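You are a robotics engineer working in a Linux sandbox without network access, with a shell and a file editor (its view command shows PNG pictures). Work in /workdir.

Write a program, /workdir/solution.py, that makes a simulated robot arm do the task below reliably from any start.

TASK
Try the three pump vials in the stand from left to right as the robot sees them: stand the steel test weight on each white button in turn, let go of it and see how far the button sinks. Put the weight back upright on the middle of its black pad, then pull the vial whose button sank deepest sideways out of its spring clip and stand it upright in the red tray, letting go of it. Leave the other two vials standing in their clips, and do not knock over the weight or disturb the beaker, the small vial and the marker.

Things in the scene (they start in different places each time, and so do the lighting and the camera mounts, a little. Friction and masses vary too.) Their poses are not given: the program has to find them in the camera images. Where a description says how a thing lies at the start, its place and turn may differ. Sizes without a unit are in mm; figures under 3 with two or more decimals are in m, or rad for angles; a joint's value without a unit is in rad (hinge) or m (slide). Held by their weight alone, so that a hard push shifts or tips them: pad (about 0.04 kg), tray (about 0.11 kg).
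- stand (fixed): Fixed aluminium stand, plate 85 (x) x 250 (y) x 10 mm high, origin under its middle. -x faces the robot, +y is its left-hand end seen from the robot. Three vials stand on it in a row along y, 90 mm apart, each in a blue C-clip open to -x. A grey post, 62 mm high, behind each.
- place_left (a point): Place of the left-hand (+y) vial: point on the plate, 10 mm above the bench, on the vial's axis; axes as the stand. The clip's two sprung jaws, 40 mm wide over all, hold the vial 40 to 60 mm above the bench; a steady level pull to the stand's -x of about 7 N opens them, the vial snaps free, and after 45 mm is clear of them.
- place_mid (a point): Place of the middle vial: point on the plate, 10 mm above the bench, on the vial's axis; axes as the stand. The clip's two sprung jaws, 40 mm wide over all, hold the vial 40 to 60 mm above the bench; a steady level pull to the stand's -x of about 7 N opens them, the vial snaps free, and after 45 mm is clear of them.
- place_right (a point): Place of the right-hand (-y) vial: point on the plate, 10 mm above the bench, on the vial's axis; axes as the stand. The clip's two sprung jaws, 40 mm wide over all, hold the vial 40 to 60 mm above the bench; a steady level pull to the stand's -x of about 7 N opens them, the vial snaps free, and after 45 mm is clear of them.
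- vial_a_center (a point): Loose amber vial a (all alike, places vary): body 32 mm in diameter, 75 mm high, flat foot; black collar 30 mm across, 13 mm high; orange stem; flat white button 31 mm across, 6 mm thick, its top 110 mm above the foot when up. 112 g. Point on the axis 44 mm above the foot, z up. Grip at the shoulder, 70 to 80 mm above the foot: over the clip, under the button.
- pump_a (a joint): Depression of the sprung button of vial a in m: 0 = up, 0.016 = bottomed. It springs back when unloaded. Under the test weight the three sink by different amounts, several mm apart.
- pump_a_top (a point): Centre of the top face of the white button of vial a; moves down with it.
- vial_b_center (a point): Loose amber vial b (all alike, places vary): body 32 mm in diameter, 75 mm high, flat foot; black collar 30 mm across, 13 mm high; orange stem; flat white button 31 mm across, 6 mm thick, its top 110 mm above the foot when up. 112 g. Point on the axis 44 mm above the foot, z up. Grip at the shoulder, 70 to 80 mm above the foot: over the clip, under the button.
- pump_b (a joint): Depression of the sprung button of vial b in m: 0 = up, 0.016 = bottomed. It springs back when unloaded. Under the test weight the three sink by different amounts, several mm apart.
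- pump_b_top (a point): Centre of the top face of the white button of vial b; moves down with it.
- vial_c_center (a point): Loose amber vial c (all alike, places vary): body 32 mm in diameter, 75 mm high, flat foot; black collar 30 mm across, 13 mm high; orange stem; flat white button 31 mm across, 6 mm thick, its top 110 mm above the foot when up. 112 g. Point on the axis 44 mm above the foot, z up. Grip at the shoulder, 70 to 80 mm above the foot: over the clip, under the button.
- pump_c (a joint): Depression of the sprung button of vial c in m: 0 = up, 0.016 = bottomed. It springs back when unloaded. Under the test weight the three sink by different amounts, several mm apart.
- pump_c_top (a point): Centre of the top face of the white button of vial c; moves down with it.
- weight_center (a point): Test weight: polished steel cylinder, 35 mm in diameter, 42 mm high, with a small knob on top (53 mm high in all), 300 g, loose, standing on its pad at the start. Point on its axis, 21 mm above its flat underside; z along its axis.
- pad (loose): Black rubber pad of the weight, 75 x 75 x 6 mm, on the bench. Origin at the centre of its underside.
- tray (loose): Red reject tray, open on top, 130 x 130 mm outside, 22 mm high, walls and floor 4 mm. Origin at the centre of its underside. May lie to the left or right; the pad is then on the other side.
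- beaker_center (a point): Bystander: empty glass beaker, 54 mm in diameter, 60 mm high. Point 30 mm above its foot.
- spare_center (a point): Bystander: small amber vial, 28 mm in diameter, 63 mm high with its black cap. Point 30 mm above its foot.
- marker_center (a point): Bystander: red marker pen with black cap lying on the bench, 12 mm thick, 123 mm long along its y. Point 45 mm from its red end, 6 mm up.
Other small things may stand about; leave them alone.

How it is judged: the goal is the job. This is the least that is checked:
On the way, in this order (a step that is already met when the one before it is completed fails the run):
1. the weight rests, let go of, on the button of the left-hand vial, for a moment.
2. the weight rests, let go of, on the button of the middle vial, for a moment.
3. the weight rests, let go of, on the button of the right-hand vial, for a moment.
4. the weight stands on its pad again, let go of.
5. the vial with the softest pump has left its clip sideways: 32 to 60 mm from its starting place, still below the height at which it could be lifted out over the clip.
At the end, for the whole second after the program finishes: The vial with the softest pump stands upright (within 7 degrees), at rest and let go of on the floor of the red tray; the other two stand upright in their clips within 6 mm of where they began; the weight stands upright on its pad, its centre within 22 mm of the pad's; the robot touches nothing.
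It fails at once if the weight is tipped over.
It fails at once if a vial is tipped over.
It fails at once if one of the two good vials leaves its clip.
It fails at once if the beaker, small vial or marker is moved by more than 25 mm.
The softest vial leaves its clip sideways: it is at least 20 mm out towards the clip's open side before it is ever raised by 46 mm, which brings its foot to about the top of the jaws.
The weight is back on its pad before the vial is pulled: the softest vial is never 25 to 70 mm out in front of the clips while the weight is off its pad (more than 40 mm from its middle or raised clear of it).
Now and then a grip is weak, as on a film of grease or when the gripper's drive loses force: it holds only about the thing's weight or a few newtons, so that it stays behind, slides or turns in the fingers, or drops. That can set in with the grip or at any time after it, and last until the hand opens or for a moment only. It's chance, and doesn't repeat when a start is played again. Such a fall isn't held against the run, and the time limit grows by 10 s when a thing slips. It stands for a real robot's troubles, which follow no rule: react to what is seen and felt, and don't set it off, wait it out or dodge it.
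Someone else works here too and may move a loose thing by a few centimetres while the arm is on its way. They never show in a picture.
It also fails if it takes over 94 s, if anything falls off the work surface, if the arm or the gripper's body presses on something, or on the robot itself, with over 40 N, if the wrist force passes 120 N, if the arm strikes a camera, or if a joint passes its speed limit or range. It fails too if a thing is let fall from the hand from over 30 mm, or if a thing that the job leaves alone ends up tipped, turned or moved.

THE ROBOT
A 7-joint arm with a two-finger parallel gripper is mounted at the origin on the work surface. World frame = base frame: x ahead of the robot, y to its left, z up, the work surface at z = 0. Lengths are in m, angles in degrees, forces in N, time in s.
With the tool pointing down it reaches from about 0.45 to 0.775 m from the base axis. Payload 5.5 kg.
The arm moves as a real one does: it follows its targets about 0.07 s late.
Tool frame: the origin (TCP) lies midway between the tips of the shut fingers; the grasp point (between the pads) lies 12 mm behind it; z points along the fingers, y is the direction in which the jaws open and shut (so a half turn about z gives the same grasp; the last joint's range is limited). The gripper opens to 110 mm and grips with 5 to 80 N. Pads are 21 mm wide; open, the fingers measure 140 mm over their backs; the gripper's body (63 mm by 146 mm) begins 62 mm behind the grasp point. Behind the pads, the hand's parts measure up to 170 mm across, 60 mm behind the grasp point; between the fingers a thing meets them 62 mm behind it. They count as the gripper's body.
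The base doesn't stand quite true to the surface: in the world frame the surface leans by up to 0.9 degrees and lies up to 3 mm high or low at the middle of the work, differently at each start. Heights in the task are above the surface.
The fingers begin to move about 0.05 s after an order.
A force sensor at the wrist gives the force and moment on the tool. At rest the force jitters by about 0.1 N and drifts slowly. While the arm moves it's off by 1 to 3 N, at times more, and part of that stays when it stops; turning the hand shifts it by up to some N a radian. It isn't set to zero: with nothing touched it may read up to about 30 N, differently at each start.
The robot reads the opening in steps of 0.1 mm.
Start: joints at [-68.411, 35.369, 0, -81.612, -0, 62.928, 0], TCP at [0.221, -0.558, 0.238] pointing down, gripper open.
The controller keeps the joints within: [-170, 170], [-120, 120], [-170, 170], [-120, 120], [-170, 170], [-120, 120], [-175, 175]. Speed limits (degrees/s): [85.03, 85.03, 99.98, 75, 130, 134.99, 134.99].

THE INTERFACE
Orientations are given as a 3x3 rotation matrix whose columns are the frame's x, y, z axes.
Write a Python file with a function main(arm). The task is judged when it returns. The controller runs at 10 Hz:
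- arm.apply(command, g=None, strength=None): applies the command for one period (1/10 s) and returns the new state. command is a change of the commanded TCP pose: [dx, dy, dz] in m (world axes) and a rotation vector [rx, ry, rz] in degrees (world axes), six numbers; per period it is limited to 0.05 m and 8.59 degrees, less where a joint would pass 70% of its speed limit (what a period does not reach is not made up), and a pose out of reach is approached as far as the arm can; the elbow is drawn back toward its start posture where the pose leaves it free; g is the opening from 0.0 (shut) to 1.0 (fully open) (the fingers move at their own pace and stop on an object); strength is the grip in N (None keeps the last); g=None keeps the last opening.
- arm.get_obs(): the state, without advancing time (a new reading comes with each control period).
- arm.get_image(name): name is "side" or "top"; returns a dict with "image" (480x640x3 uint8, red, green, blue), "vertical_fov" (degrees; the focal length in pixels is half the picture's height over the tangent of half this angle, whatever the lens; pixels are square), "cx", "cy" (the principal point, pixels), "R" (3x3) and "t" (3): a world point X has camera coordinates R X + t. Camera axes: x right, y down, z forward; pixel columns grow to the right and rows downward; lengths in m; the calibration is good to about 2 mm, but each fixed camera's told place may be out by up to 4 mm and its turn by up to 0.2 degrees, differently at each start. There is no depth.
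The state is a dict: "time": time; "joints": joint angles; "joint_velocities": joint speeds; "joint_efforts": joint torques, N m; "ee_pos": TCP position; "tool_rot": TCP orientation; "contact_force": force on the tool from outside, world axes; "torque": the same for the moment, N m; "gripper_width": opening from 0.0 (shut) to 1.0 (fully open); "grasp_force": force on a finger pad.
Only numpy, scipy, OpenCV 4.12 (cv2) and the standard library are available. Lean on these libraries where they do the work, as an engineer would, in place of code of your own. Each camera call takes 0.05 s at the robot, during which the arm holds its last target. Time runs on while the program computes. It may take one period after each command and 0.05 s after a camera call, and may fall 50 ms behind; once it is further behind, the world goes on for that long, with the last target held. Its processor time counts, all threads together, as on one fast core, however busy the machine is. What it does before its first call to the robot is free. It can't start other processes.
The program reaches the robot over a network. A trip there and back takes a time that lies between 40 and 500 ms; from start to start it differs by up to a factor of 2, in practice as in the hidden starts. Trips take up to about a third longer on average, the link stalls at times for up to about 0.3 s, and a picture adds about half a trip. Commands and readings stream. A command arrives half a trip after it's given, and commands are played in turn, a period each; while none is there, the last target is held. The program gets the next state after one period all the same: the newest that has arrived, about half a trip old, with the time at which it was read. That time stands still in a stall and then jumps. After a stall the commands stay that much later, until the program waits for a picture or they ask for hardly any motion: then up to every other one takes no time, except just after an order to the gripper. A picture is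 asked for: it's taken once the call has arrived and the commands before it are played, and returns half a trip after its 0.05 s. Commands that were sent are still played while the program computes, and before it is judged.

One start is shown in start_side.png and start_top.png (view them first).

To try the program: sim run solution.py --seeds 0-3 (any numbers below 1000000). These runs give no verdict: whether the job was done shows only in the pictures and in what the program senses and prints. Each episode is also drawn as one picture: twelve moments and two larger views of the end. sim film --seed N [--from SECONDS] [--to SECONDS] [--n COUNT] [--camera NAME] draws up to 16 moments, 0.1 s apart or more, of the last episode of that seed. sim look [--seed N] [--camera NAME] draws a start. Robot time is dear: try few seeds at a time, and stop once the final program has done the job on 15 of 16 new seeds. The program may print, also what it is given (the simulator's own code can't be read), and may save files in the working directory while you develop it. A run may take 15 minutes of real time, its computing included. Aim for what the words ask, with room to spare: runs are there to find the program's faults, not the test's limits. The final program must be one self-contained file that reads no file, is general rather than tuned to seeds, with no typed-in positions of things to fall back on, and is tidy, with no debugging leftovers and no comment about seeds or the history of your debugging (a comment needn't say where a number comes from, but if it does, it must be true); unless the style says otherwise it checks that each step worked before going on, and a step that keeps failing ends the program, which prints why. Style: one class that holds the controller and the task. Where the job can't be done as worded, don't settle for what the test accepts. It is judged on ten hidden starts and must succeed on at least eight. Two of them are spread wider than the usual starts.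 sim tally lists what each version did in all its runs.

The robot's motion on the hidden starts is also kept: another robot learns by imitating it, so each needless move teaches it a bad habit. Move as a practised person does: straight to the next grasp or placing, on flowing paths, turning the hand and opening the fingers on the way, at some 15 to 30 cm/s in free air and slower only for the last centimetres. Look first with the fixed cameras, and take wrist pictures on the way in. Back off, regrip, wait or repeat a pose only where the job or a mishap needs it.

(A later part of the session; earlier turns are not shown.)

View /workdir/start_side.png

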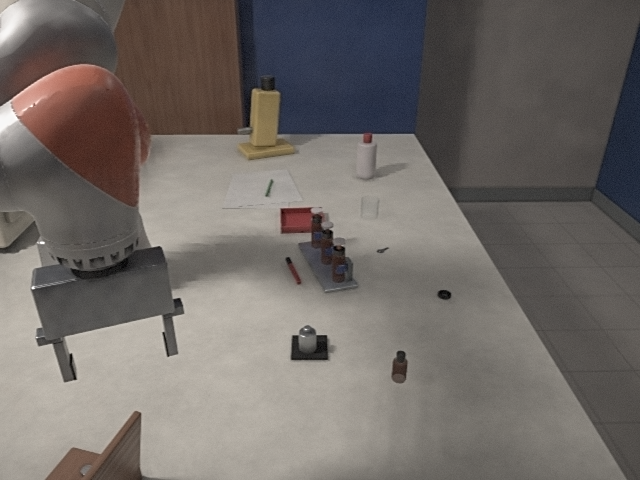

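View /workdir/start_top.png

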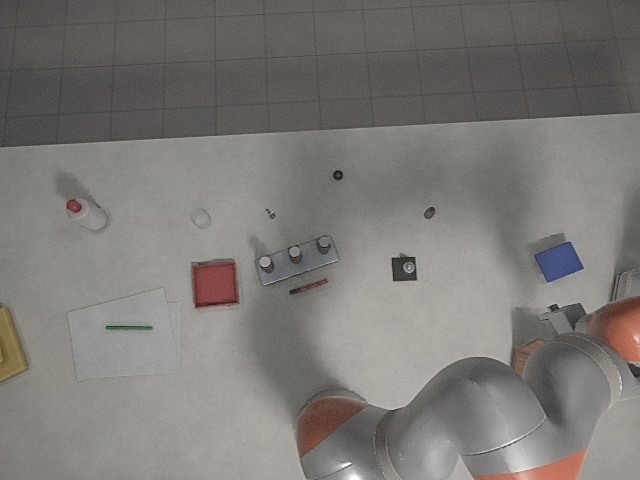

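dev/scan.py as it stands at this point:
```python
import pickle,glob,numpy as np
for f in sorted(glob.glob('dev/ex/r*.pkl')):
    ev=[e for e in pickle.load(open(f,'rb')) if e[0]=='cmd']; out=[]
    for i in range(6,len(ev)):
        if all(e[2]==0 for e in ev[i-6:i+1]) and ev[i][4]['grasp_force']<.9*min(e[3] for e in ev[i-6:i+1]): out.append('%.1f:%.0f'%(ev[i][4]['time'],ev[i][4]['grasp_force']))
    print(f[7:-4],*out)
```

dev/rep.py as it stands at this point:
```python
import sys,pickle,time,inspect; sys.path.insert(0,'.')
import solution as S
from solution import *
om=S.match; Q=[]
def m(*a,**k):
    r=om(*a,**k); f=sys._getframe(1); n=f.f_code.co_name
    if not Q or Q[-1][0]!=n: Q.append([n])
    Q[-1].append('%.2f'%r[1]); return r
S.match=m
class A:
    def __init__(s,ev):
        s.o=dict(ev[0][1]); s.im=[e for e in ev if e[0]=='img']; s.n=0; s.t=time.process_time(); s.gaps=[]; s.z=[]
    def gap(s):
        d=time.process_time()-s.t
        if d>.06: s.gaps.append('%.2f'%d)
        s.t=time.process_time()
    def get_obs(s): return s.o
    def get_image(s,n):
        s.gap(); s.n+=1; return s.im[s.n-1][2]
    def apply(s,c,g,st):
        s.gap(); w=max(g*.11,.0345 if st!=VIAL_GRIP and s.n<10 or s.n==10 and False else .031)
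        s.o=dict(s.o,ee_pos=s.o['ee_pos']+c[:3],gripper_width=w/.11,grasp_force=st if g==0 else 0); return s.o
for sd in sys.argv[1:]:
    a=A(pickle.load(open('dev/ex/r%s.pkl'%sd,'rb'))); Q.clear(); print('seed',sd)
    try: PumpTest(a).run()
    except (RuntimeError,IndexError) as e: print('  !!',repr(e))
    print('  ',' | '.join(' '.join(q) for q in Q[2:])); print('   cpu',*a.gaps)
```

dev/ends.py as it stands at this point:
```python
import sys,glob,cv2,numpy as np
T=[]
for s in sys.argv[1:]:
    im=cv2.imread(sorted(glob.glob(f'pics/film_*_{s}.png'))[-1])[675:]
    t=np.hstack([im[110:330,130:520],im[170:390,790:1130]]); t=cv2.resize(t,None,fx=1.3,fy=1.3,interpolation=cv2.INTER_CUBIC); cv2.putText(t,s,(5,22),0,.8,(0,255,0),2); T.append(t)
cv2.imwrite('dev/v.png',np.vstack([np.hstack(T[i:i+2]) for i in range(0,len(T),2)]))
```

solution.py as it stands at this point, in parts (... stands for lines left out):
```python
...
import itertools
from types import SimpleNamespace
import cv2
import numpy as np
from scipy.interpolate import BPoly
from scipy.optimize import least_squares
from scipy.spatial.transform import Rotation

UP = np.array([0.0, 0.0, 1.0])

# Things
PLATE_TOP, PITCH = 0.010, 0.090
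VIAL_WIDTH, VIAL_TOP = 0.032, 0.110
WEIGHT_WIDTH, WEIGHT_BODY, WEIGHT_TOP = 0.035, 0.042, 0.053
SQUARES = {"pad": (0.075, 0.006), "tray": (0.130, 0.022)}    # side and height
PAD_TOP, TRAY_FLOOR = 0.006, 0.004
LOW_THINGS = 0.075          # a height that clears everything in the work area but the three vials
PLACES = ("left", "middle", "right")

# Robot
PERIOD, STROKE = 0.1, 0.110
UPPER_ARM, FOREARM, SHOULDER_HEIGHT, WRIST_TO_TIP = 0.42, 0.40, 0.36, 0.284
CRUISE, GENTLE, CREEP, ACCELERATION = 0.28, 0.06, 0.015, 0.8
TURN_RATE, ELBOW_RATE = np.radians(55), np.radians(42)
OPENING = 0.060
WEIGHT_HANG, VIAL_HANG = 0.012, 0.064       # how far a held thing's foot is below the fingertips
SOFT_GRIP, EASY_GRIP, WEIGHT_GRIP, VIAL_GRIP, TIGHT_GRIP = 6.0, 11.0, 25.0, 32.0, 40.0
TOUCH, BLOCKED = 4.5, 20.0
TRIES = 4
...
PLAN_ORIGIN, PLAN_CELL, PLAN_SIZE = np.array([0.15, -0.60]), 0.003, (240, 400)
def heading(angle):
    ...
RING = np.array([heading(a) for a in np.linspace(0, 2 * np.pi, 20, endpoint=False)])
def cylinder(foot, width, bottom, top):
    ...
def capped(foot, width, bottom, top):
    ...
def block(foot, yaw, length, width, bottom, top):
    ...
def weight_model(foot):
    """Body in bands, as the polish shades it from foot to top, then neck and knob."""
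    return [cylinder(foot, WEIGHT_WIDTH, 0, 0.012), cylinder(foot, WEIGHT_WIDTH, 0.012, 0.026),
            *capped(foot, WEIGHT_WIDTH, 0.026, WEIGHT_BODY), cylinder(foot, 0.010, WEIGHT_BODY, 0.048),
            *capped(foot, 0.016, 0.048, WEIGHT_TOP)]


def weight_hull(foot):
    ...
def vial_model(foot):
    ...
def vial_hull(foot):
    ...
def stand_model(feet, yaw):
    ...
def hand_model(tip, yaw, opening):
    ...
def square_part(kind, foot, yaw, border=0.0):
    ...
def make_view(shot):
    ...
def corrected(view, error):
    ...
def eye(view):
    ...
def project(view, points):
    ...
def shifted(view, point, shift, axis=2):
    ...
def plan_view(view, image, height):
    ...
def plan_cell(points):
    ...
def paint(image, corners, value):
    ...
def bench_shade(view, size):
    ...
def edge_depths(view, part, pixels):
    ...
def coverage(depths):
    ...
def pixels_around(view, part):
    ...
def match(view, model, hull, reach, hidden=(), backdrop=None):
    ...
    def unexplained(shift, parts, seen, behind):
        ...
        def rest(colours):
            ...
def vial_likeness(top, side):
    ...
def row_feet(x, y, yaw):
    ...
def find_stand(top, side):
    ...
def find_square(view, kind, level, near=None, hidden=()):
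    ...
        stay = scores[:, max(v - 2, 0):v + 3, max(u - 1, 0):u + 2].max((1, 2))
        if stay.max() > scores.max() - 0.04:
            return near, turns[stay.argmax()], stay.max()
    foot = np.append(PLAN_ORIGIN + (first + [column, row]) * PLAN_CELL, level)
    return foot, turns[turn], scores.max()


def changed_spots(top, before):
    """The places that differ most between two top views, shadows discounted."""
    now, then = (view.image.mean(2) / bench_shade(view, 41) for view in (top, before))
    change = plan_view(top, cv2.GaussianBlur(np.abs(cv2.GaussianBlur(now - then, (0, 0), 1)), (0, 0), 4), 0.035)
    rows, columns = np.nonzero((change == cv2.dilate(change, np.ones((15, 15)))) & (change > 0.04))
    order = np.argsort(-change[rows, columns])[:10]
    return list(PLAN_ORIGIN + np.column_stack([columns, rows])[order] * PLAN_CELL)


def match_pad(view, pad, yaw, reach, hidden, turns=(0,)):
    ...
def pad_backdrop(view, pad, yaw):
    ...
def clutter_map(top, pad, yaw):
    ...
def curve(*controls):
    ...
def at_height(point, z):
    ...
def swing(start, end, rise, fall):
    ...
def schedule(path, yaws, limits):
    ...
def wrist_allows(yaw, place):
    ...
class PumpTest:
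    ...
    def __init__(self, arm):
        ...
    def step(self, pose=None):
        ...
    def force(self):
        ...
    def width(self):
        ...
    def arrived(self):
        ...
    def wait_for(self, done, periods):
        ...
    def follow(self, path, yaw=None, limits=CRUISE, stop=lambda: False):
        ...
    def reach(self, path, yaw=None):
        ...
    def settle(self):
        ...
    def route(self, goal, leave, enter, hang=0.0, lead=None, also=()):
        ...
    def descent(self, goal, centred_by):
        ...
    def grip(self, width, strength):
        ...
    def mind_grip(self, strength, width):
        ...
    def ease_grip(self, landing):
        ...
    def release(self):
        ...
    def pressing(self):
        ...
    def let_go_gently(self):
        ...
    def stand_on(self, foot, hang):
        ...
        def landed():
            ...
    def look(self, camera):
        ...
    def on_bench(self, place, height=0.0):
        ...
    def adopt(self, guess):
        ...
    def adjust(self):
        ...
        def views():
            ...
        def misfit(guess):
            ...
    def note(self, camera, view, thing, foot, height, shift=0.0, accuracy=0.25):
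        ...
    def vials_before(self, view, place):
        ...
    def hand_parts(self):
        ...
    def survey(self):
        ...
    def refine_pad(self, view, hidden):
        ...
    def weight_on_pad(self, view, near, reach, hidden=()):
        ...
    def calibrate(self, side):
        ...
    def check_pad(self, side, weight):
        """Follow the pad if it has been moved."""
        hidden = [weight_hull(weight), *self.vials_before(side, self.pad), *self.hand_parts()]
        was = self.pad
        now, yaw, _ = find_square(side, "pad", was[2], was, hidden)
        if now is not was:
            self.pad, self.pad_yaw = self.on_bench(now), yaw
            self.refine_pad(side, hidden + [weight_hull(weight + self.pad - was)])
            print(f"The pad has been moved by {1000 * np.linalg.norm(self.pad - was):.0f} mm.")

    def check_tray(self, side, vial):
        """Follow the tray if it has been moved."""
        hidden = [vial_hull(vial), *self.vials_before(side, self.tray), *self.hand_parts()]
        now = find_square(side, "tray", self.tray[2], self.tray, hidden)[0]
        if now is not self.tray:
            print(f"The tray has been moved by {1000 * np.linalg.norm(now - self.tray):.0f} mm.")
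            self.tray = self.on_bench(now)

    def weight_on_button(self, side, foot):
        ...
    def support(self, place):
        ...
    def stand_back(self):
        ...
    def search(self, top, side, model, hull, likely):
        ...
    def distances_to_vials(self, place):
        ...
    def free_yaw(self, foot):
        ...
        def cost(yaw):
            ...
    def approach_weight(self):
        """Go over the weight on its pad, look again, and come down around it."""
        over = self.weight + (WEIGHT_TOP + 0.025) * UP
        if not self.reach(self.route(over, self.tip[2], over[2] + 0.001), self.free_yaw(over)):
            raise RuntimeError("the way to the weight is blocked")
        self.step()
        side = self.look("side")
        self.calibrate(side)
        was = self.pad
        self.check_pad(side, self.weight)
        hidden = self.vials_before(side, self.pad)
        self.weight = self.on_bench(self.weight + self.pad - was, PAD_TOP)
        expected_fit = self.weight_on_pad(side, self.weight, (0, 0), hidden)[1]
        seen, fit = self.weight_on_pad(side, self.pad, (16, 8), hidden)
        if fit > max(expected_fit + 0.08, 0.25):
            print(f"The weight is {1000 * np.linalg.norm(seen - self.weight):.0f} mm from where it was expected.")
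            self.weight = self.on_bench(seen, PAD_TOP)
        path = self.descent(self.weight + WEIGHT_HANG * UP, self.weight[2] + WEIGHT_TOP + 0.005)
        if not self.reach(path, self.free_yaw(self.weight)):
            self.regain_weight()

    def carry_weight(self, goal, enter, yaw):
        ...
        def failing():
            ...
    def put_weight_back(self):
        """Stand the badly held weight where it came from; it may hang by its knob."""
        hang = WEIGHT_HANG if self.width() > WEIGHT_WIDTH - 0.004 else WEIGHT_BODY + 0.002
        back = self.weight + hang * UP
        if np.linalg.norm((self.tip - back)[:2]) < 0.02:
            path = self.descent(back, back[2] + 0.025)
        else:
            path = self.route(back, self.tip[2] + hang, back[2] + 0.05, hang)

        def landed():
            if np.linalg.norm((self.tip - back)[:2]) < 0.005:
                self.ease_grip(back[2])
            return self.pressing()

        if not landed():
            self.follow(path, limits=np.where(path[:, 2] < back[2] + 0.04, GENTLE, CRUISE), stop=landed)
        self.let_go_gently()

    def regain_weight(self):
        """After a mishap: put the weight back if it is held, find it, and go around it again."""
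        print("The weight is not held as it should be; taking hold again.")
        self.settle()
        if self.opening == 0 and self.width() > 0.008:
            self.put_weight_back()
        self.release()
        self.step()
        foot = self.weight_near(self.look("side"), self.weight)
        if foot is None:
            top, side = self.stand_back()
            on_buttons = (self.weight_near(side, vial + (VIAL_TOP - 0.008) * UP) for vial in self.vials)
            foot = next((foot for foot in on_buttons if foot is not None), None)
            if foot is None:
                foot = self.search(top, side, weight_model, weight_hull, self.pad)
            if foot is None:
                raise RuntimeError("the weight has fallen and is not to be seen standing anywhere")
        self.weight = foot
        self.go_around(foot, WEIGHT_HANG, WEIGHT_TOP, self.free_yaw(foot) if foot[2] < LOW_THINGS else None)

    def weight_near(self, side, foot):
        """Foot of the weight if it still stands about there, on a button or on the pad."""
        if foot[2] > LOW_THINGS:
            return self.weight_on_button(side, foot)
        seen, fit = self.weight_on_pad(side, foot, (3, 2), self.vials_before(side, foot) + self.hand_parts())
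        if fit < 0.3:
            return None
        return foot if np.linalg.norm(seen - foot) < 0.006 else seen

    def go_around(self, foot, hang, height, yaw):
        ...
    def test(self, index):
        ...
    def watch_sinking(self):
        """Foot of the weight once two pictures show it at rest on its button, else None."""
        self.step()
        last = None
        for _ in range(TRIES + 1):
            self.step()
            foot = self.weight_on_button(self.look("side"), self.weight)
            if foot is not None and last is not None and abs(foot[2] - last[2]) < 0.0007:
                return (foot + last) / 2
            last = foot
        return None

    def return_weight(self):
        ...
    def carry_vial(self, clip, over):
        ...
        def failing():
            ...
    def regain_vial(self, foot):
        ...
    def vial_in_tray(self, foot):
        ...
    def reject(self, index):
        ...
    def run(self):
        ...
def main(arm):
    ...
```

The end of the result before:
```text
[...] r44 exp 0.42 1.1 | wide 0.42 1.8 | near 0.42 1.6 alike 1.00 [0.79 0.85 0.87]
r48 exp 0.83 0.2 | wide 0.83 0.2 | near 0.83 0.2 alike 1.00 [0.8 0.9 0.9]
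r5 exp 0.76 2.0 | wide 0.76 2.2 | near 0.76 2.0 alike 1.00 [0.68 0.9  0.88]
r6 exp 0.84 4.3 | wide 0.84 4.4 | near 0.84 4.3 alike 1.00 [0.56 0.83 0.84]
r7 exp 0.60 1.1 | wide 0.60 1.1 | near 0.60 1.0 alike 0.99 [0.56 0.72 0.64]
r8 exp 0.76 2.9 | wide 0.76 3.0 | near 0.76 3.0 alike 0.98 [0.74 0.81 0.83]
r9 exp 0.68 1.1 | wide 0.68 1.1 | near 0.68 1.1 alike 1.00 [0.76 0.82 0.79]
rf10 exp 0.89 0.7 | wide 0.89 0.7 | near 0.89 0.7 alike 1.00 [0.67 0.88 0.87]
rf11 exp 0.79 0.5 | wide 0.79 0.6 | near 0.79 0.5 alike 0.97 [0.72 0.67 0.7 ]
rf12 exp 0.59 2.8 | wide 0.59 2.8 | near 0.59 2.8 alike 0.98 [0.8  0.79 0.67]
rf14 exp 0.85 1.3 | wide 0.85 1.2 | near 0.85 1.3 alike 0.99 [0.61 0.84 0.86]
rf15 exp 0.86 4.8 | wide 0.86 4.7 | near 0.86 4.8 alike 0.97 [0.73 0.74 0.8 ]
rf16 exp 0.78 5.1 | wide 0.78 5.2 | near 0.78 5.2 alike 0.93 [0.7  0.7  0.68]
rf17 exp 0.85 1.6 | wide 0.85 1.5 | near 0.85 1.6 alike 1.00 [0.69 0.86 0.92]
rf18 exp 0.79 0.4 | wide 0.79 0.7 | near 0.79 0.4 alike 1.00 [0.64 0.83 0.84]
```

```bash
cd /workdir && python3 - <<'P'
s=open('solution.py').read()
def rep(a,b):
    global s
    assert s.count(a)==1,a
    s=s.replace(a,b)
rep('''def changed_spots(top, before):
''','''def unchanged(view, before, hull):
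    """Whether two pictures from one camera show the same around `hull`, up to brightness."""
    u, v = np.clip(pixels_around(view, hull), 0, np.array(view.image.shape[1::-1]) - 1).T
    now, then = (cv2.GaussianBlur(each.image.mean(2), (0, 0), 1)[v, u] for each in (view, before))
    return np.corrcoef(now, then)[0, 1] > 0.92


def changed_spots(top, before):
''')
rep('''        was = self.pad
        self.check_pad(side, self.weight)
        hidden = self.vials_before(side, self.pad)
        self.weight = self.on_bench(self.weight + self.pad - was, PAD_TOP)
        expected_fit = self.weight_on_pad(side, self.weight, (0, 0), hidden)[1]
        seen, fit = self.weight_on_pad(side, self.pad, (16, 8), hidden)
        if fit > max(expected_fit + 0.08, 0.25):
            print(f"The weight is {1000 * np.linalg.norm(seen - self.weight):.0f} mm from where it was expected.")
            self.weight = self.on_bench(seen, PAD_TOP)
''','''        self.check_weight(side)
''')
rep('''    def check_tray(self, side, vial):
''','''    def check_weight(self, side):
        """Follow the weight if it has been moved since the start, with its pad or on it."""
        was = self.pad
        self.check_pad(side, self.weight)
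        if self.pad is was and unchanged(side, self.first["side"], weight_hull(self.weight)):
            return
        hidden = self.vials_before(side, self.pad)
        self.weight = self.on_bench(self.weight + self.pad - was, PAD_TOP)
        expected_fit = self.weight_on_pad(side, self.weight, (0, 0), hidden)[1]
        seen, fit = self.weight_on_pad(side, self.pad, (16, 8), hidden)
        if fit > max(expected_fit + 0.08, 0.25):
            print(f"The weight has been moved by {1000 * np.linalg.norm(seen - self.weight):.0f} mm.")
            self.weight = self.on_bench(seen, PAD_TOP)

    def check_tray(self, side, vial):
''')
rep('''        hang = WEIGHT_HANG if self.width() > WEIGHT_WIDTH - 0.004 else WEIGHT_BODY + 0.002
''','''        hang = WEIGHT_BODY + 0.002 if self.width() < KNOB_WIDTH + 0.003 else WEIGHT_HANG
''')
rep('''        if self.opening == 0 and self.width() > 0.008:
            self.put_weight_back()
        self.release()
        self.step()
        foot = self.weight_near(self.look("side"), self.weight)
        if foot is None:
''','''        off_centre = KNOB_WIDTH + 0.003 < self.width() < WEIGHT_WIDTH - 0.002
        if self.opening == 0 and self.width() > 0.008:
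            self.put_weight_back()
        self.release()
        self.step()
        foot = None if off_centre else self.weight_near(self.look("side"), self.weight)
        if foot is None:
''')
rep("WEIGHT_WIDTH, WEIGHT_BODY, WEIGHT_TOP = 0.035, 0.042, 0.053","WEIGHT_WIDTH, WEIGHT_BODY, WEIGHT_TOP, KNOB_WIDTH = 0.035, 0.042, 0.053, 0.016")
rep("*capped(foot, 0.016, 0.048, WEIGHT_TOP)]","*capped(foot, KNOB_WIDTH, 0.048, WEIGHT_TOP)]")
rep("np.linalg.norm(seen - foot) < 0.006 else seen","np.linalg.norm(seen - foot) < 0.008 else seen")
open('solution.py','w').write(s)
P
sed 's/> 0.92$/> 2/' solution.py > dev/nogate.py; grep -n "> 2$" dev/nogate.py; sim run dev/nogate.py --seeds 114
```

```text
317:    return np.corrcoef(now, then)[0, 1] > 2
seed 114: ran (33.89 s, 1.35 s of it while the program computed)
  peaks (forces smoothed over 0.04 s; joint_speed as a share of its limit): {'wrist_N': 12.57, 'joint_speed': 0.46}
  printed:
    The weight has been moved by 14 mm.
    The weight is not held as it should be; taking hold again.
    The buttons sank 11.1, 3.2, 5.9 mm from left to right: the left pump is the softest.
    Done: the weight is on its pad and the softest vial stands in the tray.
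seed 114 drawn, picture: /workdir/pics/film_108_114.png
1 run
```

```bash
cd /workdir && sim film --seed 113 --from 3 --to 24 --n 16 --camera side
```

```bash
cd /workdir && cp "$(ls -t pics/part_*_113.png | head -1)" dev/v.png; python3 dev/scan.py 2>&1 | tail -20
```

View /workdir/dev/v.png

```text
picture: /workdir/pics/part_3_113.png
```

```text
r24
r3
r35
r4
r41
r44
r48
r5
r6
r7
r8
r9
rf10 8.2:0 18.4:11 27.0:0 27.1:0
rf11
rf12 5.9:0
rf14 8.1:0
rf15
rf16
rf17
rf18
```

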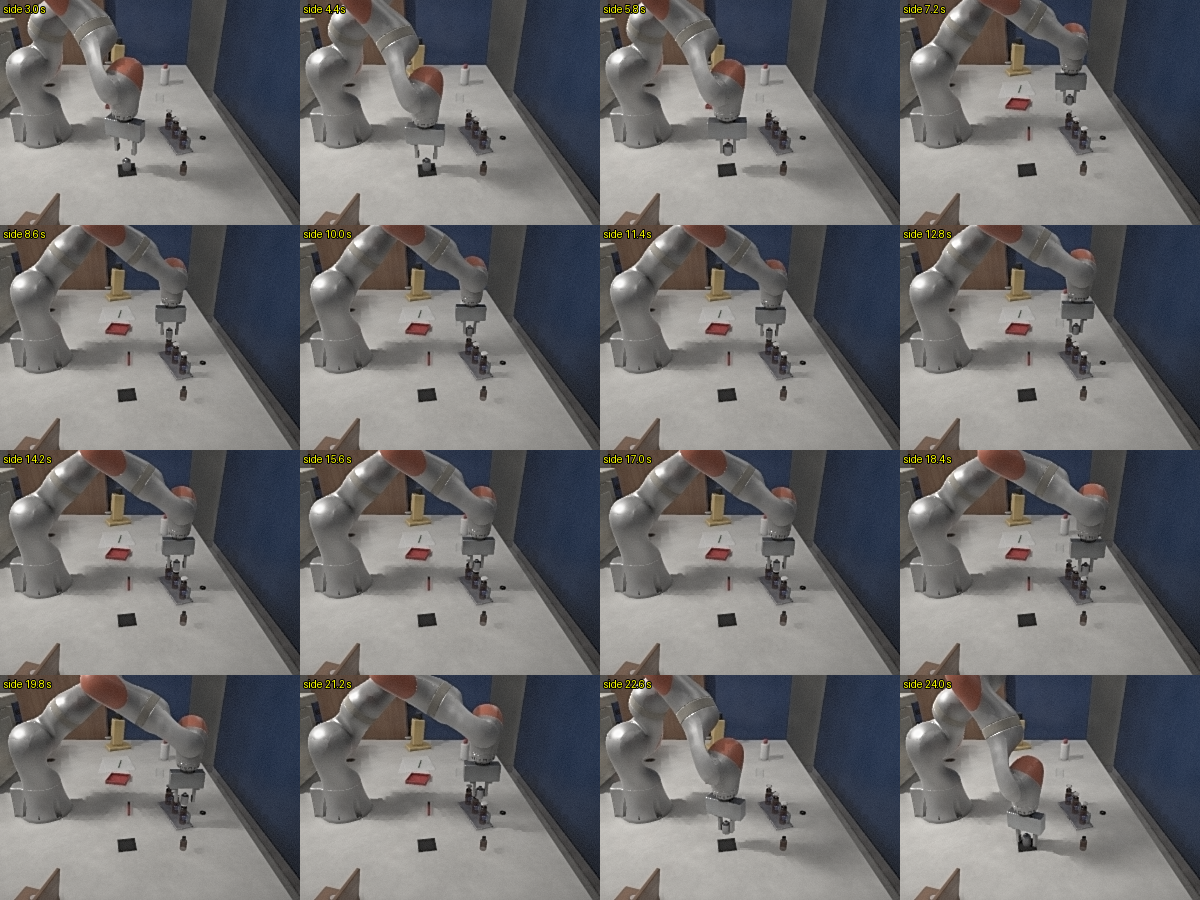

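```bash
cd /workdir && python3 - <<'P'
import pickle,glob,numpy as np,collections
C=collections.Counter(); n=0
for f in sorted(glob.glob('dev/ex/r*.pkl')):
    ev=[e for e in pickle.load(open(f,'rb')) if e[0]=='cmd']
    for i in range(1,len(ev)-8):
        if ev[i][2]==0 and ev[i-1][2]>0:
            j=i
            while np.linalg.norm(ev[j][1][:3])<1e-6 and j<i+20: j+=1
            W=[round(e[4]['gripper_width']*110,1) for e in ev[j-1:j+4]]; F=[round(e[4]['grasp_force']) for e in ev[j-1:j+4]]; n+=1
            if max(W)-min(W)>.15 or max(F)-min(F)>2: print(f,round(ev[j][4]['time'],1),W,F)
print(n)
P
```

```text
dev/ex/r105.pkl 23.6 [31.1, 31.1, 31.4, 31.4, 31.4] [32, 32, 17, 14, 14]
dev/ex/r114.pkl 4.9 [30.0, 30.0, 30.7, 30.7, 30.7] [22, 22, 5, 5, 5]
dev/ex/r114.pkl 6.7 [31.6, 32.0, 32.1, 31.9, 31.9] [23, 5, 6, 6, 6]
dev/ex/r114.pkl 8.1 [31.4, 31.4, 32.0, 31.8, 31.8] [23, 23, 6, 6, 6]
dev/ex/r114.pkl 9.6 [31.3, 31.3, 31.9, 31.7, 31.7] [23, 23, 6, 6, 6]
dev/ex/rf10.pkl 7.3 [34.4, 34.4, 34.9, 37.5, 38.0] [25, 25, 0, 0, 0]
dev/ex/rf10.pkl 7.5 [37.5, 38.0, 38.0, 10.8, 1.6] [0, 0, 0, 0, 0]
dev/ex/rf10.pkl 14.8 [34.4, 34.4, 35.0, 37.5, 38.0] [25, 25, 0, 0, 0]
dev/ex/rf10.pkl 15.2 [38.0, 38.0, 37.4, 15.3, 1.6] [0, 0, 0, 0, 0]
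dev/ex/rf10.pkl 18.2 [34.4, 34.4, 34.6, 34.6, 34.4] [25, 25, 11, 11, 25]
dev/ex/rf10.pkl 20.5 [34.4, 34.4, 34.7, 34.7, 34.7] [25, 25, 5, 5, 5]
dev/ex/rf10.pkl 26.0 [34.4, 34.4, 35.9, 37.7, 37.8] [25, 25, 0, 0, 0]
dev/ex/rf10.pkl 26.4 [37.8, 38.0, 38.0, 37.4, 9.0] [0, 0, 0, 0, 0]
dev/ex/rf11.pkl 23.6 [31.1, 31.1, 31.1, 31.6, 31.7] [32, 32, 32, 5, 5]
dev/ex/rf12.pkl 5.3 [46.9, 49.6, 50.0, 27.2, 5.3] [0, 0, 0, 0, 0]
dev/ex/rf12.pkl 27.7 [31.2, 31.2, 35.3, 29.4, 29.4] [32, 32, 0, 32, 32]
dev/ex/rf14.pkl 7.5 [47.3, 49.7, 50.0, 27.2, 3.1] [0, 0, 0, 0, 0]
dev/ex/rf15.pkl 10.9 [34.4, 34.4, 34.4, 35.8, 34.5] [25, 25, 25, 0, 16]
dev/ex/rf15.pkl 10.9 [34.4, 34.4, 35.8, 34.5, 34.4] [25, 25, 0, 16, 25]
dev/ex/rf15.pkl 23.7 [47.5, 49.7, 47.0, 31.4, 31.4] [0, 0, 0, 31, 31]
dev/ex/rf16.pkl 16.0 [34.4, 34.4, 34.6, 34.6, 34.3] [25, 25, 12, 10, 40]
dev/ex/rf17.pkl 24.9 [35.9, 48.0, 49.8, 45.2, 31.1] [0, 0, 0, 0, 32]
dev/ex/rf18.pkl 6.7 [34.4, 34.4, 34.6, 35.5, 34.3] [25, 25, 10, 0, 38]
dev/ex/rf18.pkl 7.1 [34.3, 34.2, 34.5, 34.6, 34.6] [38, 40, 11, 11, 11]
dev/ex/rf18.pkl 16.6 [34.4, 34.4, 34.4, 35.5, 35.0] [25, 25, 25, 0, 0]
dev/ex/rf18.pkl 16.8 [34.4, 35.5, 35.0, 34.2, 34.2] [25, 0, 0, 40, 40]
145
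```

```bash
cd /workdir && sed -i 's/^TRIES = 4/TRIES = 6/; s/range(TRIES + 1)/range(TRIES)/' solution.py && awk 'length>115{print FNR": "length}' solution.py; python3 - <<'P'
import ast,re
s=open('solution.py').read(); t=ast.parse(s)
names=[n.name for n in ast.walk(t) if isinstance(n,ast.FunctionDef)]+re.findall(r'\b[A-Z][A-Z_]{2,}\b',s)
print('unused:',[n for n in set(names) if len(re.findall(r'\b'+n+r'\b',s))<2])
P
grep -n "#" solution.py; OMP_NUM_THREADS=1 python3 dev/rep.py 114 2>&1 | head -5 | cut -c1-200; sim run solution.py --seeds 120-123; sim run solution.py --seeds 124-127; python3 dev/ends.py 120 121 122 123 124 125 126 127
```

View /workdir/dev/v.png

```text
unused: ['BORDER_REPLICATE', 'INTER_LINEAR', 'BORDER_CONSTANT', '__init__', 'main', 'WARP_INVERSE_MAP']
19:# Things
23:SQUARES = {"pad": (0.075, 0.006), "tray": (0.130, 0.022)}    # side and height
25:LOW_THINGS = 0.075          # a height that clears everything in the work area but the three vials
28:# Robot
34:WEIGHT_HANG, VIAL_HANG = 0.012, 0.064       # how far a held thing's foot is below the fingertips
39:# Plan view of the bench within the arm's reach
43:# ---------------------------------------------------------------- shapes
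44:# A part is an array of the corners of a convex solid; a model lists its parts back to front.
116:# ---------------------------------------------------------------- vision
356:# ---------------------------------------------------------------- paths
409:        self.tip = np.array(self.state["ee_pos"])       # commanded pose
414:        self.slipping = False                           # the present grip has been felt to give
415:        self.home = self.tip, self.yaw                  # where the arm hides nothing from the cameras
417:        self.first = {}                                 # each camera's picture of the start
418:        self.sightings = []                             # (camera, thing, height, pixel, accuracy)
420:        self.bench = np.zeros(3)                        # height at the middle of the work, slopes
426:    # ------------------------------------------------------------ controller
493:        # (radius, height of the underside above the fingertips) of the load, fingers and body
566:    # ------------------------------------------------------------ perception
781:    # ------------------------------------------------------------ task
seed 114
  !! IndexError('list index out of range')
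   weight_on_pad 0.85 0.85 | survey 0.80 0.82 0.83 | <genexpr> 0.87 0.89 0.82 | survey 0.87 0.89 0.80 | match_pad 0.93 | survey 0.61 | calibrate 0.92 | weight_on_button -1.75 -1.88 -1.61 -1.79 -1.99 -
   cpu 0.71 0.12 0.06 0.06 0.07
seed 120: ran (28.42 s, 1.13 s of it while the program computed)
  peaks (forces smoothed over 0.04 s; joint_speed as a share of its limit): {'wrist_N': 12.92, 'joint_speed': 0.55}
  printed:
    The buttons sank 5.4, 3.2, 10.1 mm from left to right: the right pump is the softest.
    Done: the weight is on its pad and the softest vial stands in the tray.
seed 121: ran (29.62 s, 1.15 s of it while the program computed)
  peaks (forces smoothed over 0.04 s; joint_speed as a share of its limit): {'wrist_N': 13.88, 'joint_speed': 0.33}; upsets: ['tray was moved 15 mm at 24.8 s']
  printed:
    The buttons sank 8.5, 13.0, 5.0 mm from left to right: the middle pump is the softest.
    The tray has been moved by 16 mm.
    Done: the weight is on its pad and the softest vial stands in the tray.
seed 122: ran (28.41 s, 1.11 s of it while the program computed)
  peaks (forces smoothed over 0.04 s; joint_speed as a share of its limit): {'wrist_N': 11.87, 'joint_speed': 0.39}; upsets: ['tray was moved 25 mm at 23.3 s']
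  printed:
    The buttons sank 7.9, 12.4, 5.0 mm from left to right: the middle pump is the softest.
    The tray has been moved by 21 mm.
    Done: the weight is on its pad and the softest vial stands in the tray.
seed 123: ran (28.72 s, 1.18 s of it while the program computed)
  peaks (forces smoothed over 0.04 s; joint_speed as a share of its limit): {'wrist_N': 13.41, 'joint_speed': 0.46}; upsets: ['tray was moved 18 mm at 6.7 s']
  printed:
    The buttons sank 3.1, 6.3, 11.6 mm from left to right: the right pump is the softest.
    The tray has been moved by 17 mm.
    Done: the weight is on its pad and the softest vial stands in the tray.
seed 120 drawn, picture: /workdir/pics/film_112_120.png
seed 121 drawn, picture: /workdir/pics/film_112_121.png
seed 122 drawn, picture: /workdir/pics/film_112_122.png
seed 123 drawn, picture: /workdir/pics/film_112_123.png
4 run
seed 124: ran (26.72 s, 1.31 s of it while the program computed)
  peaks (forces smoothed over 0.04 s; joint_speed as a share of its limit): {'wrist_N': 11.79, 'joint_speed': 0.36}
  printed:
    The buttons sank 10.6, 5.9, 3.1 mm from left to right: the left pump is the softest.
    Done: the weight is on its pad and the softest vial stands in the tray.
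seed 125: ran (29.19 s, 0.93 s of it while the program computed)
  peaks (forces smoothed over 0.04 s; joint_speed as a share of its limit): {'wrist_N': 12.39, 'joint_speed': 0.33}; upsets: ['tray was moved 32 mm at 24.1 s']
  printed:
    The buttons sank 6.9, 10.8, 3.8 mm from left to right: the middle pump is the softest.
    The tray has been moved by 36 mm.
    Done: the weight is on its pad and the softest vial stands in the tray.
seed 126: ran (30.12 s, 0.95 s of it while the program computed)
  peaks (forces smoothed over 0.04 s; joint_speed as a share of its limit): {'wrist_N': 12.51, 'joint_speed': 0.55}; upsets: ['tray was moved 18 mm at 2.6 s']
  printed:
    The buttons sank 11.6, 4.4, 7.4 mm from left to right: the left pump is the softest.
    The tray has been moved by 22 mm.
    Done: the weight is on its pad and the softest vial stands in the tray.
seed 127: ran (35.41 s, 0.9 s of it while the program computed)
  peaks (forces smoothed over 0.04 s; joint_speed as a share of its limit): {'wrist_N': 11.29, 'joint_speed': 0.36}
  printed:
    The weight is not held as it should be; taking hold again.
    The buttons sank 6.8, 4.4, 11.6 mm from left to right: the right pump is the softest.
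    Done: the weight is on its pad and the softest vial stands in the tray.
seed 124 drawn, picture: /workdir/pics/film_116_124.png
seed 125 drawn, picture: /workdir/pics/film_116_125.png
seed 126 drawn, picture: /workdir/pics/film_116_126.png
seed 127 drawn, picture: /workdir/pics/film_116_127.png
4 run
```

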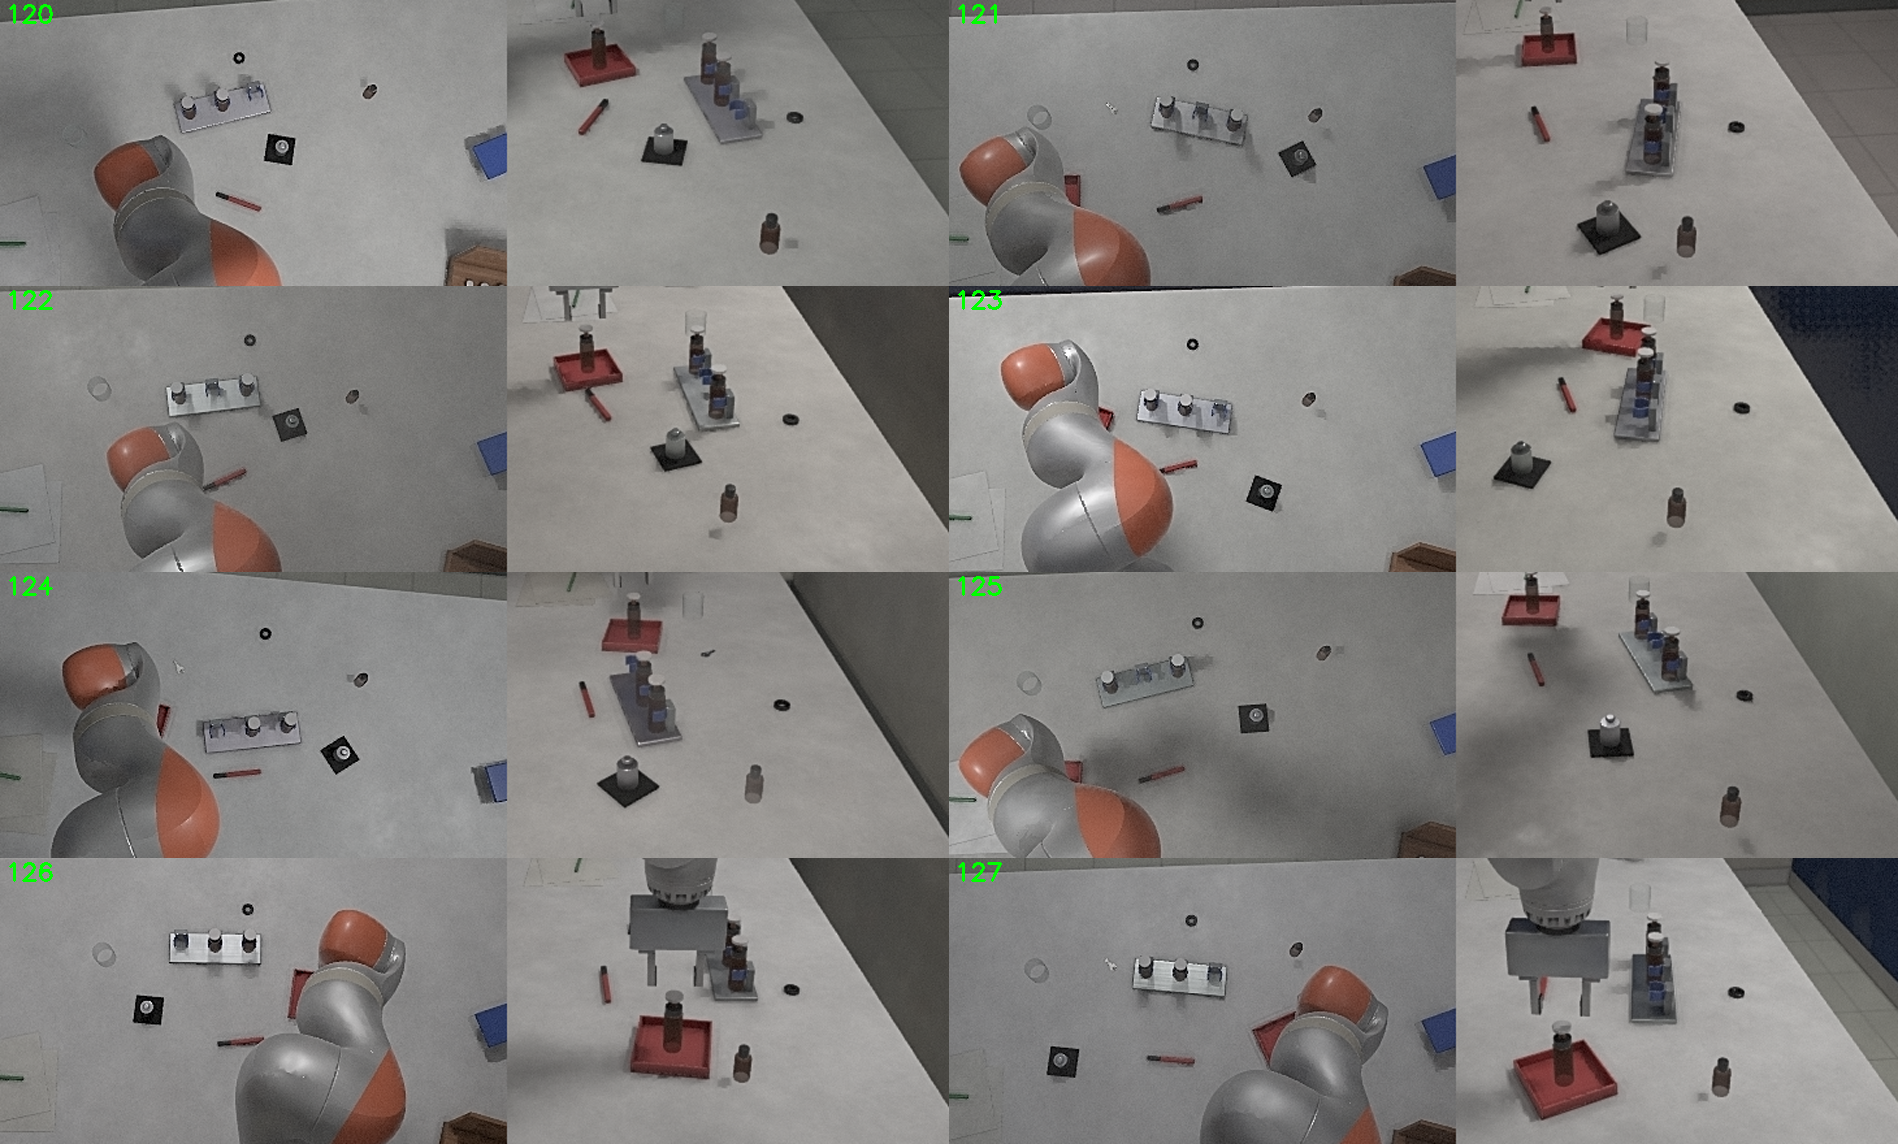

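```bash
cd /workdir && sim run solution.py --seeds 128-131; sim run solution.py --seeds 132-135; python3 dev/ends.py 128 129 130 131 132 133 134 135; sim tally | tail -9
```

View /workdir/dev/v.png

```text
seed 128: ran (29.76 s, 0.45 s of it while the program computed)
  peaks (forces smoothed over 0.04 s; joint_speed as a share of its limit): {'wrist_N': 11.23, 'joint_speed': 0.44}
  printed:
    The buttons sank 3.3, 6.4, 10.5 mm from left to right: the right pump is the softest.
    Done: the weight is on its pad and the softest vial stands in the tray.
seed 129: ran (32.02 s, 0.83 s of it while the program computed)
  peaks (forces smoothed over 0.04 s; joint_speed as a share of its limit): {'wrist_N': 12.63, 'joint_speed': 0.33}
  printed:
    The buttons sank 1.7, 5.4, 10.5 mm from left to right: the right pump is the softest.
    Done: the weight is on its pad and the softest vial stands in the tray.
seed 130: ran (34.78 s, 0.92 s of it while the program computed)
  peaks (forces smoothed over 0.04 s; joint_speed as a share of its limit): {'wrist_N': 12.34, 'joint_speed': 0.36}; upsets: ['tray was moved 34 mm at 2.4 s']
  printed:
    The weight is not held as it should be; taking hold again.
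    The buttons sank 10.1, 3.3, 6.5 mm from left to right: the left pump is the softest.
    The tray has been moved by 34 mm.
    Done: the weight is on its pad and the softest vial stands in the tray.
seed 131: ran (28.47 s, 0.92 s of it while the program computed)
  peaks (forces smoothed over 0.04 s; joint_speed as a share of its limit): {'wrist_N': 12.69, 'joint_speed': 0.47}
  printed:
    The buttons sank 3.5, 10.0, 5.4 mm from left to right: the middle pump is the softest.
    Done: the weight is on its pad and the softest vial stands in the tray.
seed 128 drawn, picture: /workdir/pics/film_120_128.png
seed 129 drawn, picture: /workdir/pics/film_120_129.png
seed 130 drawn, picture: /workdir/pics/film_120_130.png
seed 131 drawn, picture: /workdir/pics/film_120_131.png
4 run
seed 132: ran (32.6 s, 0.88 s of it while the program computed)
  peaks (forces smoothed over 0.04 s; joint_speed as a share of its limit): {'wrist_N': 11.85, 'joint_speed': 0.39}
  printed:
    The weight is not held as it should be; taking hold again.
    The buttons sank 7.1, 4.2, 11.6 mm from left to right: the right pump is the softest.
    Done: the weight is on its pad and the softest vial stands in the tray.
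seed 133: ran (29.57 s, 1.09 s of it while the program computed)
  peaks (forces smoothed over 0.04 s; joint_speed as a share of its limit): {'wrist_N': 11.89, 'joint_speed': 0.55}; upsets: ['tray was moved 21 mm at 24.4 s']
  printed:
    The buttons sank 11.3, 3.8, 7.9 mm from left to right: the left pump is the softest.
    The tray has been moved by 14 mm.
    Done: the weight is on its pad and the softest vial stands in the tray.
seed 134: ran (27.74 s, 1.1 s of it while the program computed)
  peaks (forces smoothed over 0.04 s; joint_speed as a share of its limit): {'wrist_N': 12.67, 'joint_speed': 0.36}; upsets: ['tray was moved 31 mm at 23.3 s']
  printed:
    The buttons sank 2.5, 5.8, 9.8 mm from left to right: the right pump is the softest.
    The tray has been moved by 29 mm.
    Done: the weight is on its pad and the softest vial stands in the tray.
seed 135: ran (28.63 s, 0.72 s of it while the program computed)
  peaks (forces smoothed over 0.04 s; joint_speed as a share of its limit): {'wrist_N': 12.55, 'joint_speed': 0.39}
  printed:
    The buttons sank 11.0, 6.2, 3.6 mm from left to right: the left pump is the softest.
    Done: the weight is on its pad and the softest vial stands in the tray.
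seed 132 drawn, picture: /workdir/pics/film_124_132.png
seed 133 drawn, picture: /workdir/pics/film_124_133.png
seed 134 drawn, picture: /workdir/pics/film_124_134.png
seed 135 drawn, picture: /workdir/pics/film_124_135.png
4 run
version 11, dev/runf.py: 1 runs, on seeds 15; peak wrist force 13 N, highest fall 1 mm, largest shift of a thing to be left alone 0 mm
version 12, dev/runf.py: 1 runs, on seeds 16; peak wrist force 13 N, highest fall 1 mm, largest shift of a thing to be left alone 0 mm
version 13, dev/runf.py: 1 runs, on seeds 17; peak wrist force 14 N, highest fall 1 mm, largest shift of a thing to be left alone 0 mm
version 14, solution.py: 4 runs, on seeds 100-103; peak wrist force 80 N, highest fall 1 mm, largest shift of a thing to be left alone 0 mm
version 15, dev/runf.py: 1 runs, on seeds 18; peak wrist force 23 N, highest fall 1 mm, largest shift of a thing to be left alone 0 mm
version 16, solution.py: 16 runs, on seeds 104-119; peak wrist force 14 N, highest fall 2 mm, largest shift of a thing to be left alone 0 mm
version 17, dev/run.py: 2 runs, on seeds 105,114; peak wrist force 13 N, highest fall 2 mm, largest shift of a thing to be left alone 0 mm
version 18, dev/nogate.py: 1 runs, on seeds 114; peak wrist force 13 N, highest fall 1 mm, largest shift of a thing to be left alone 0 mm
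version 19, solution.py as it stands: 16 runs, on seeds 120-135; peak wrist force 14 N, highest fall 2 mm, largest shift of a thing to be left alone 0 mm
```

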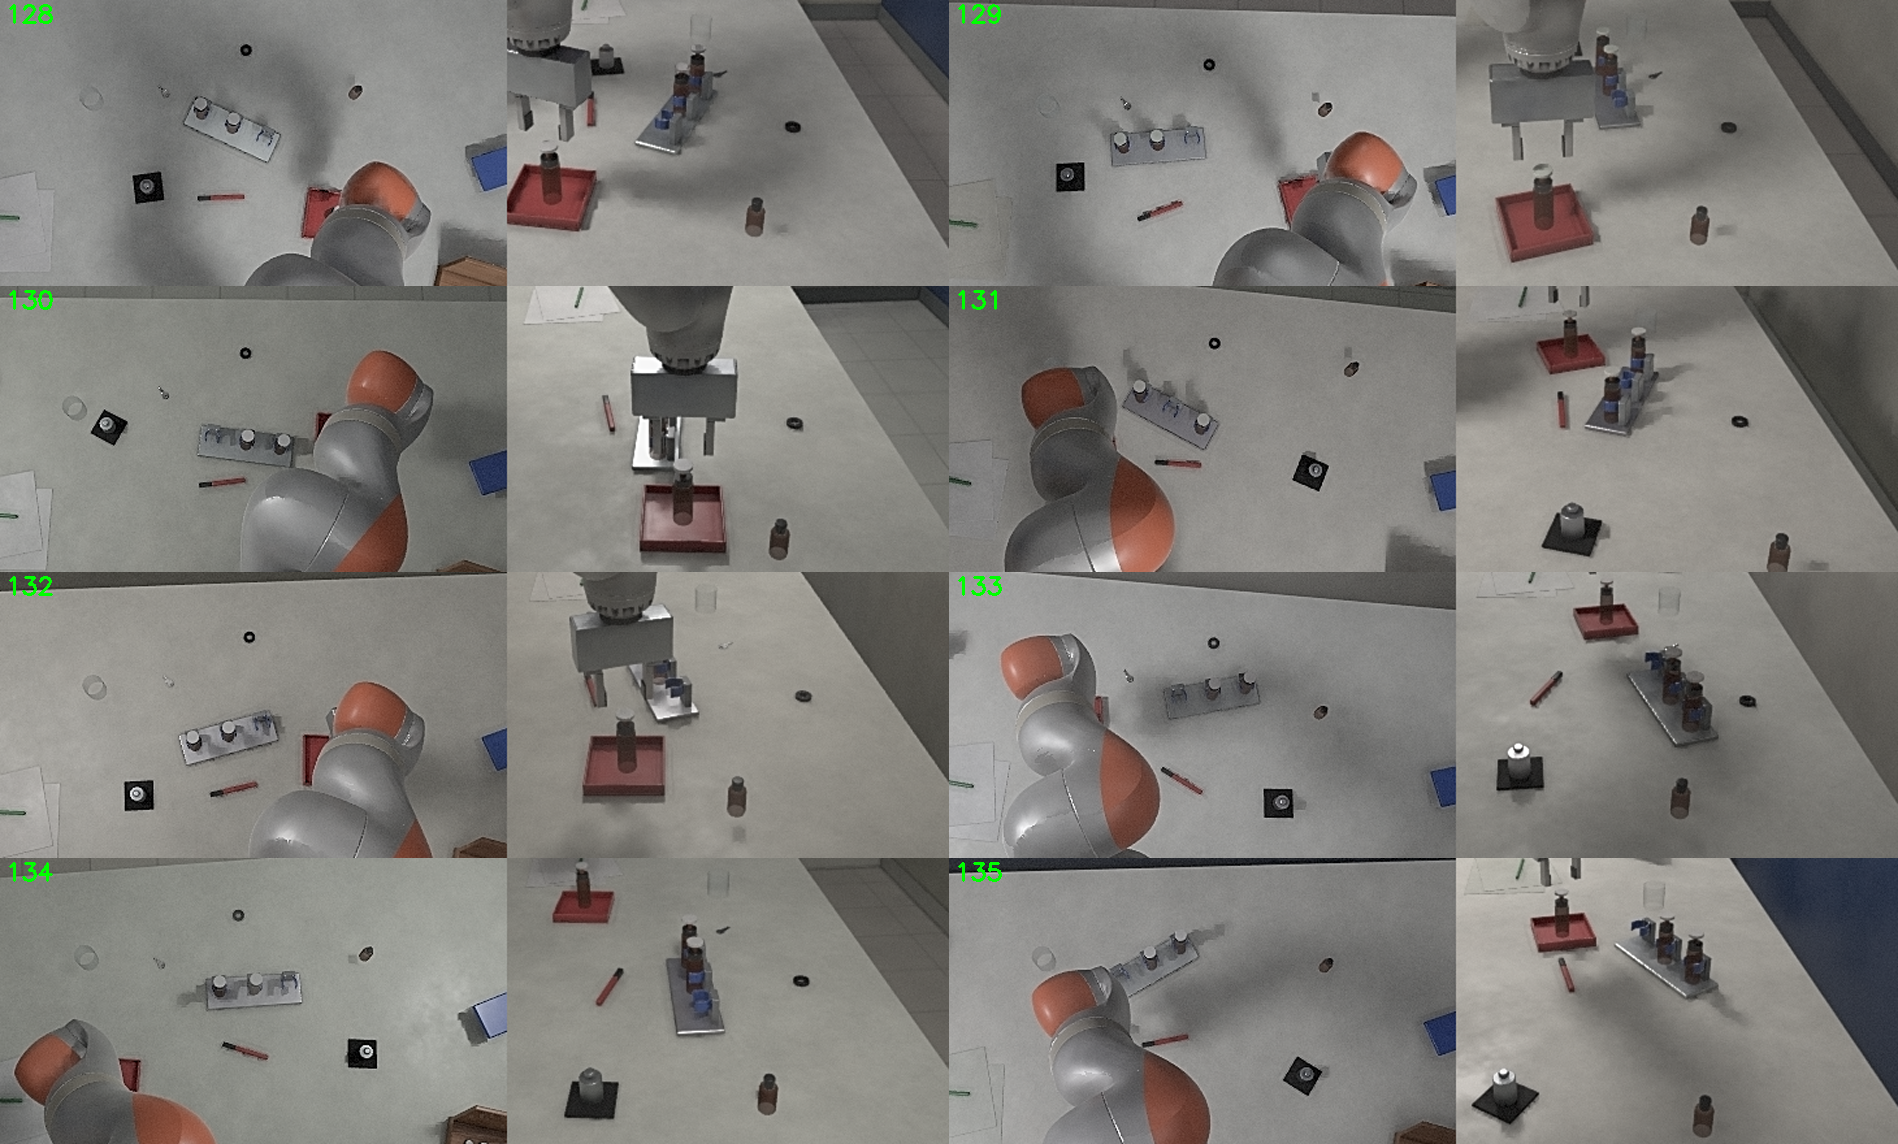

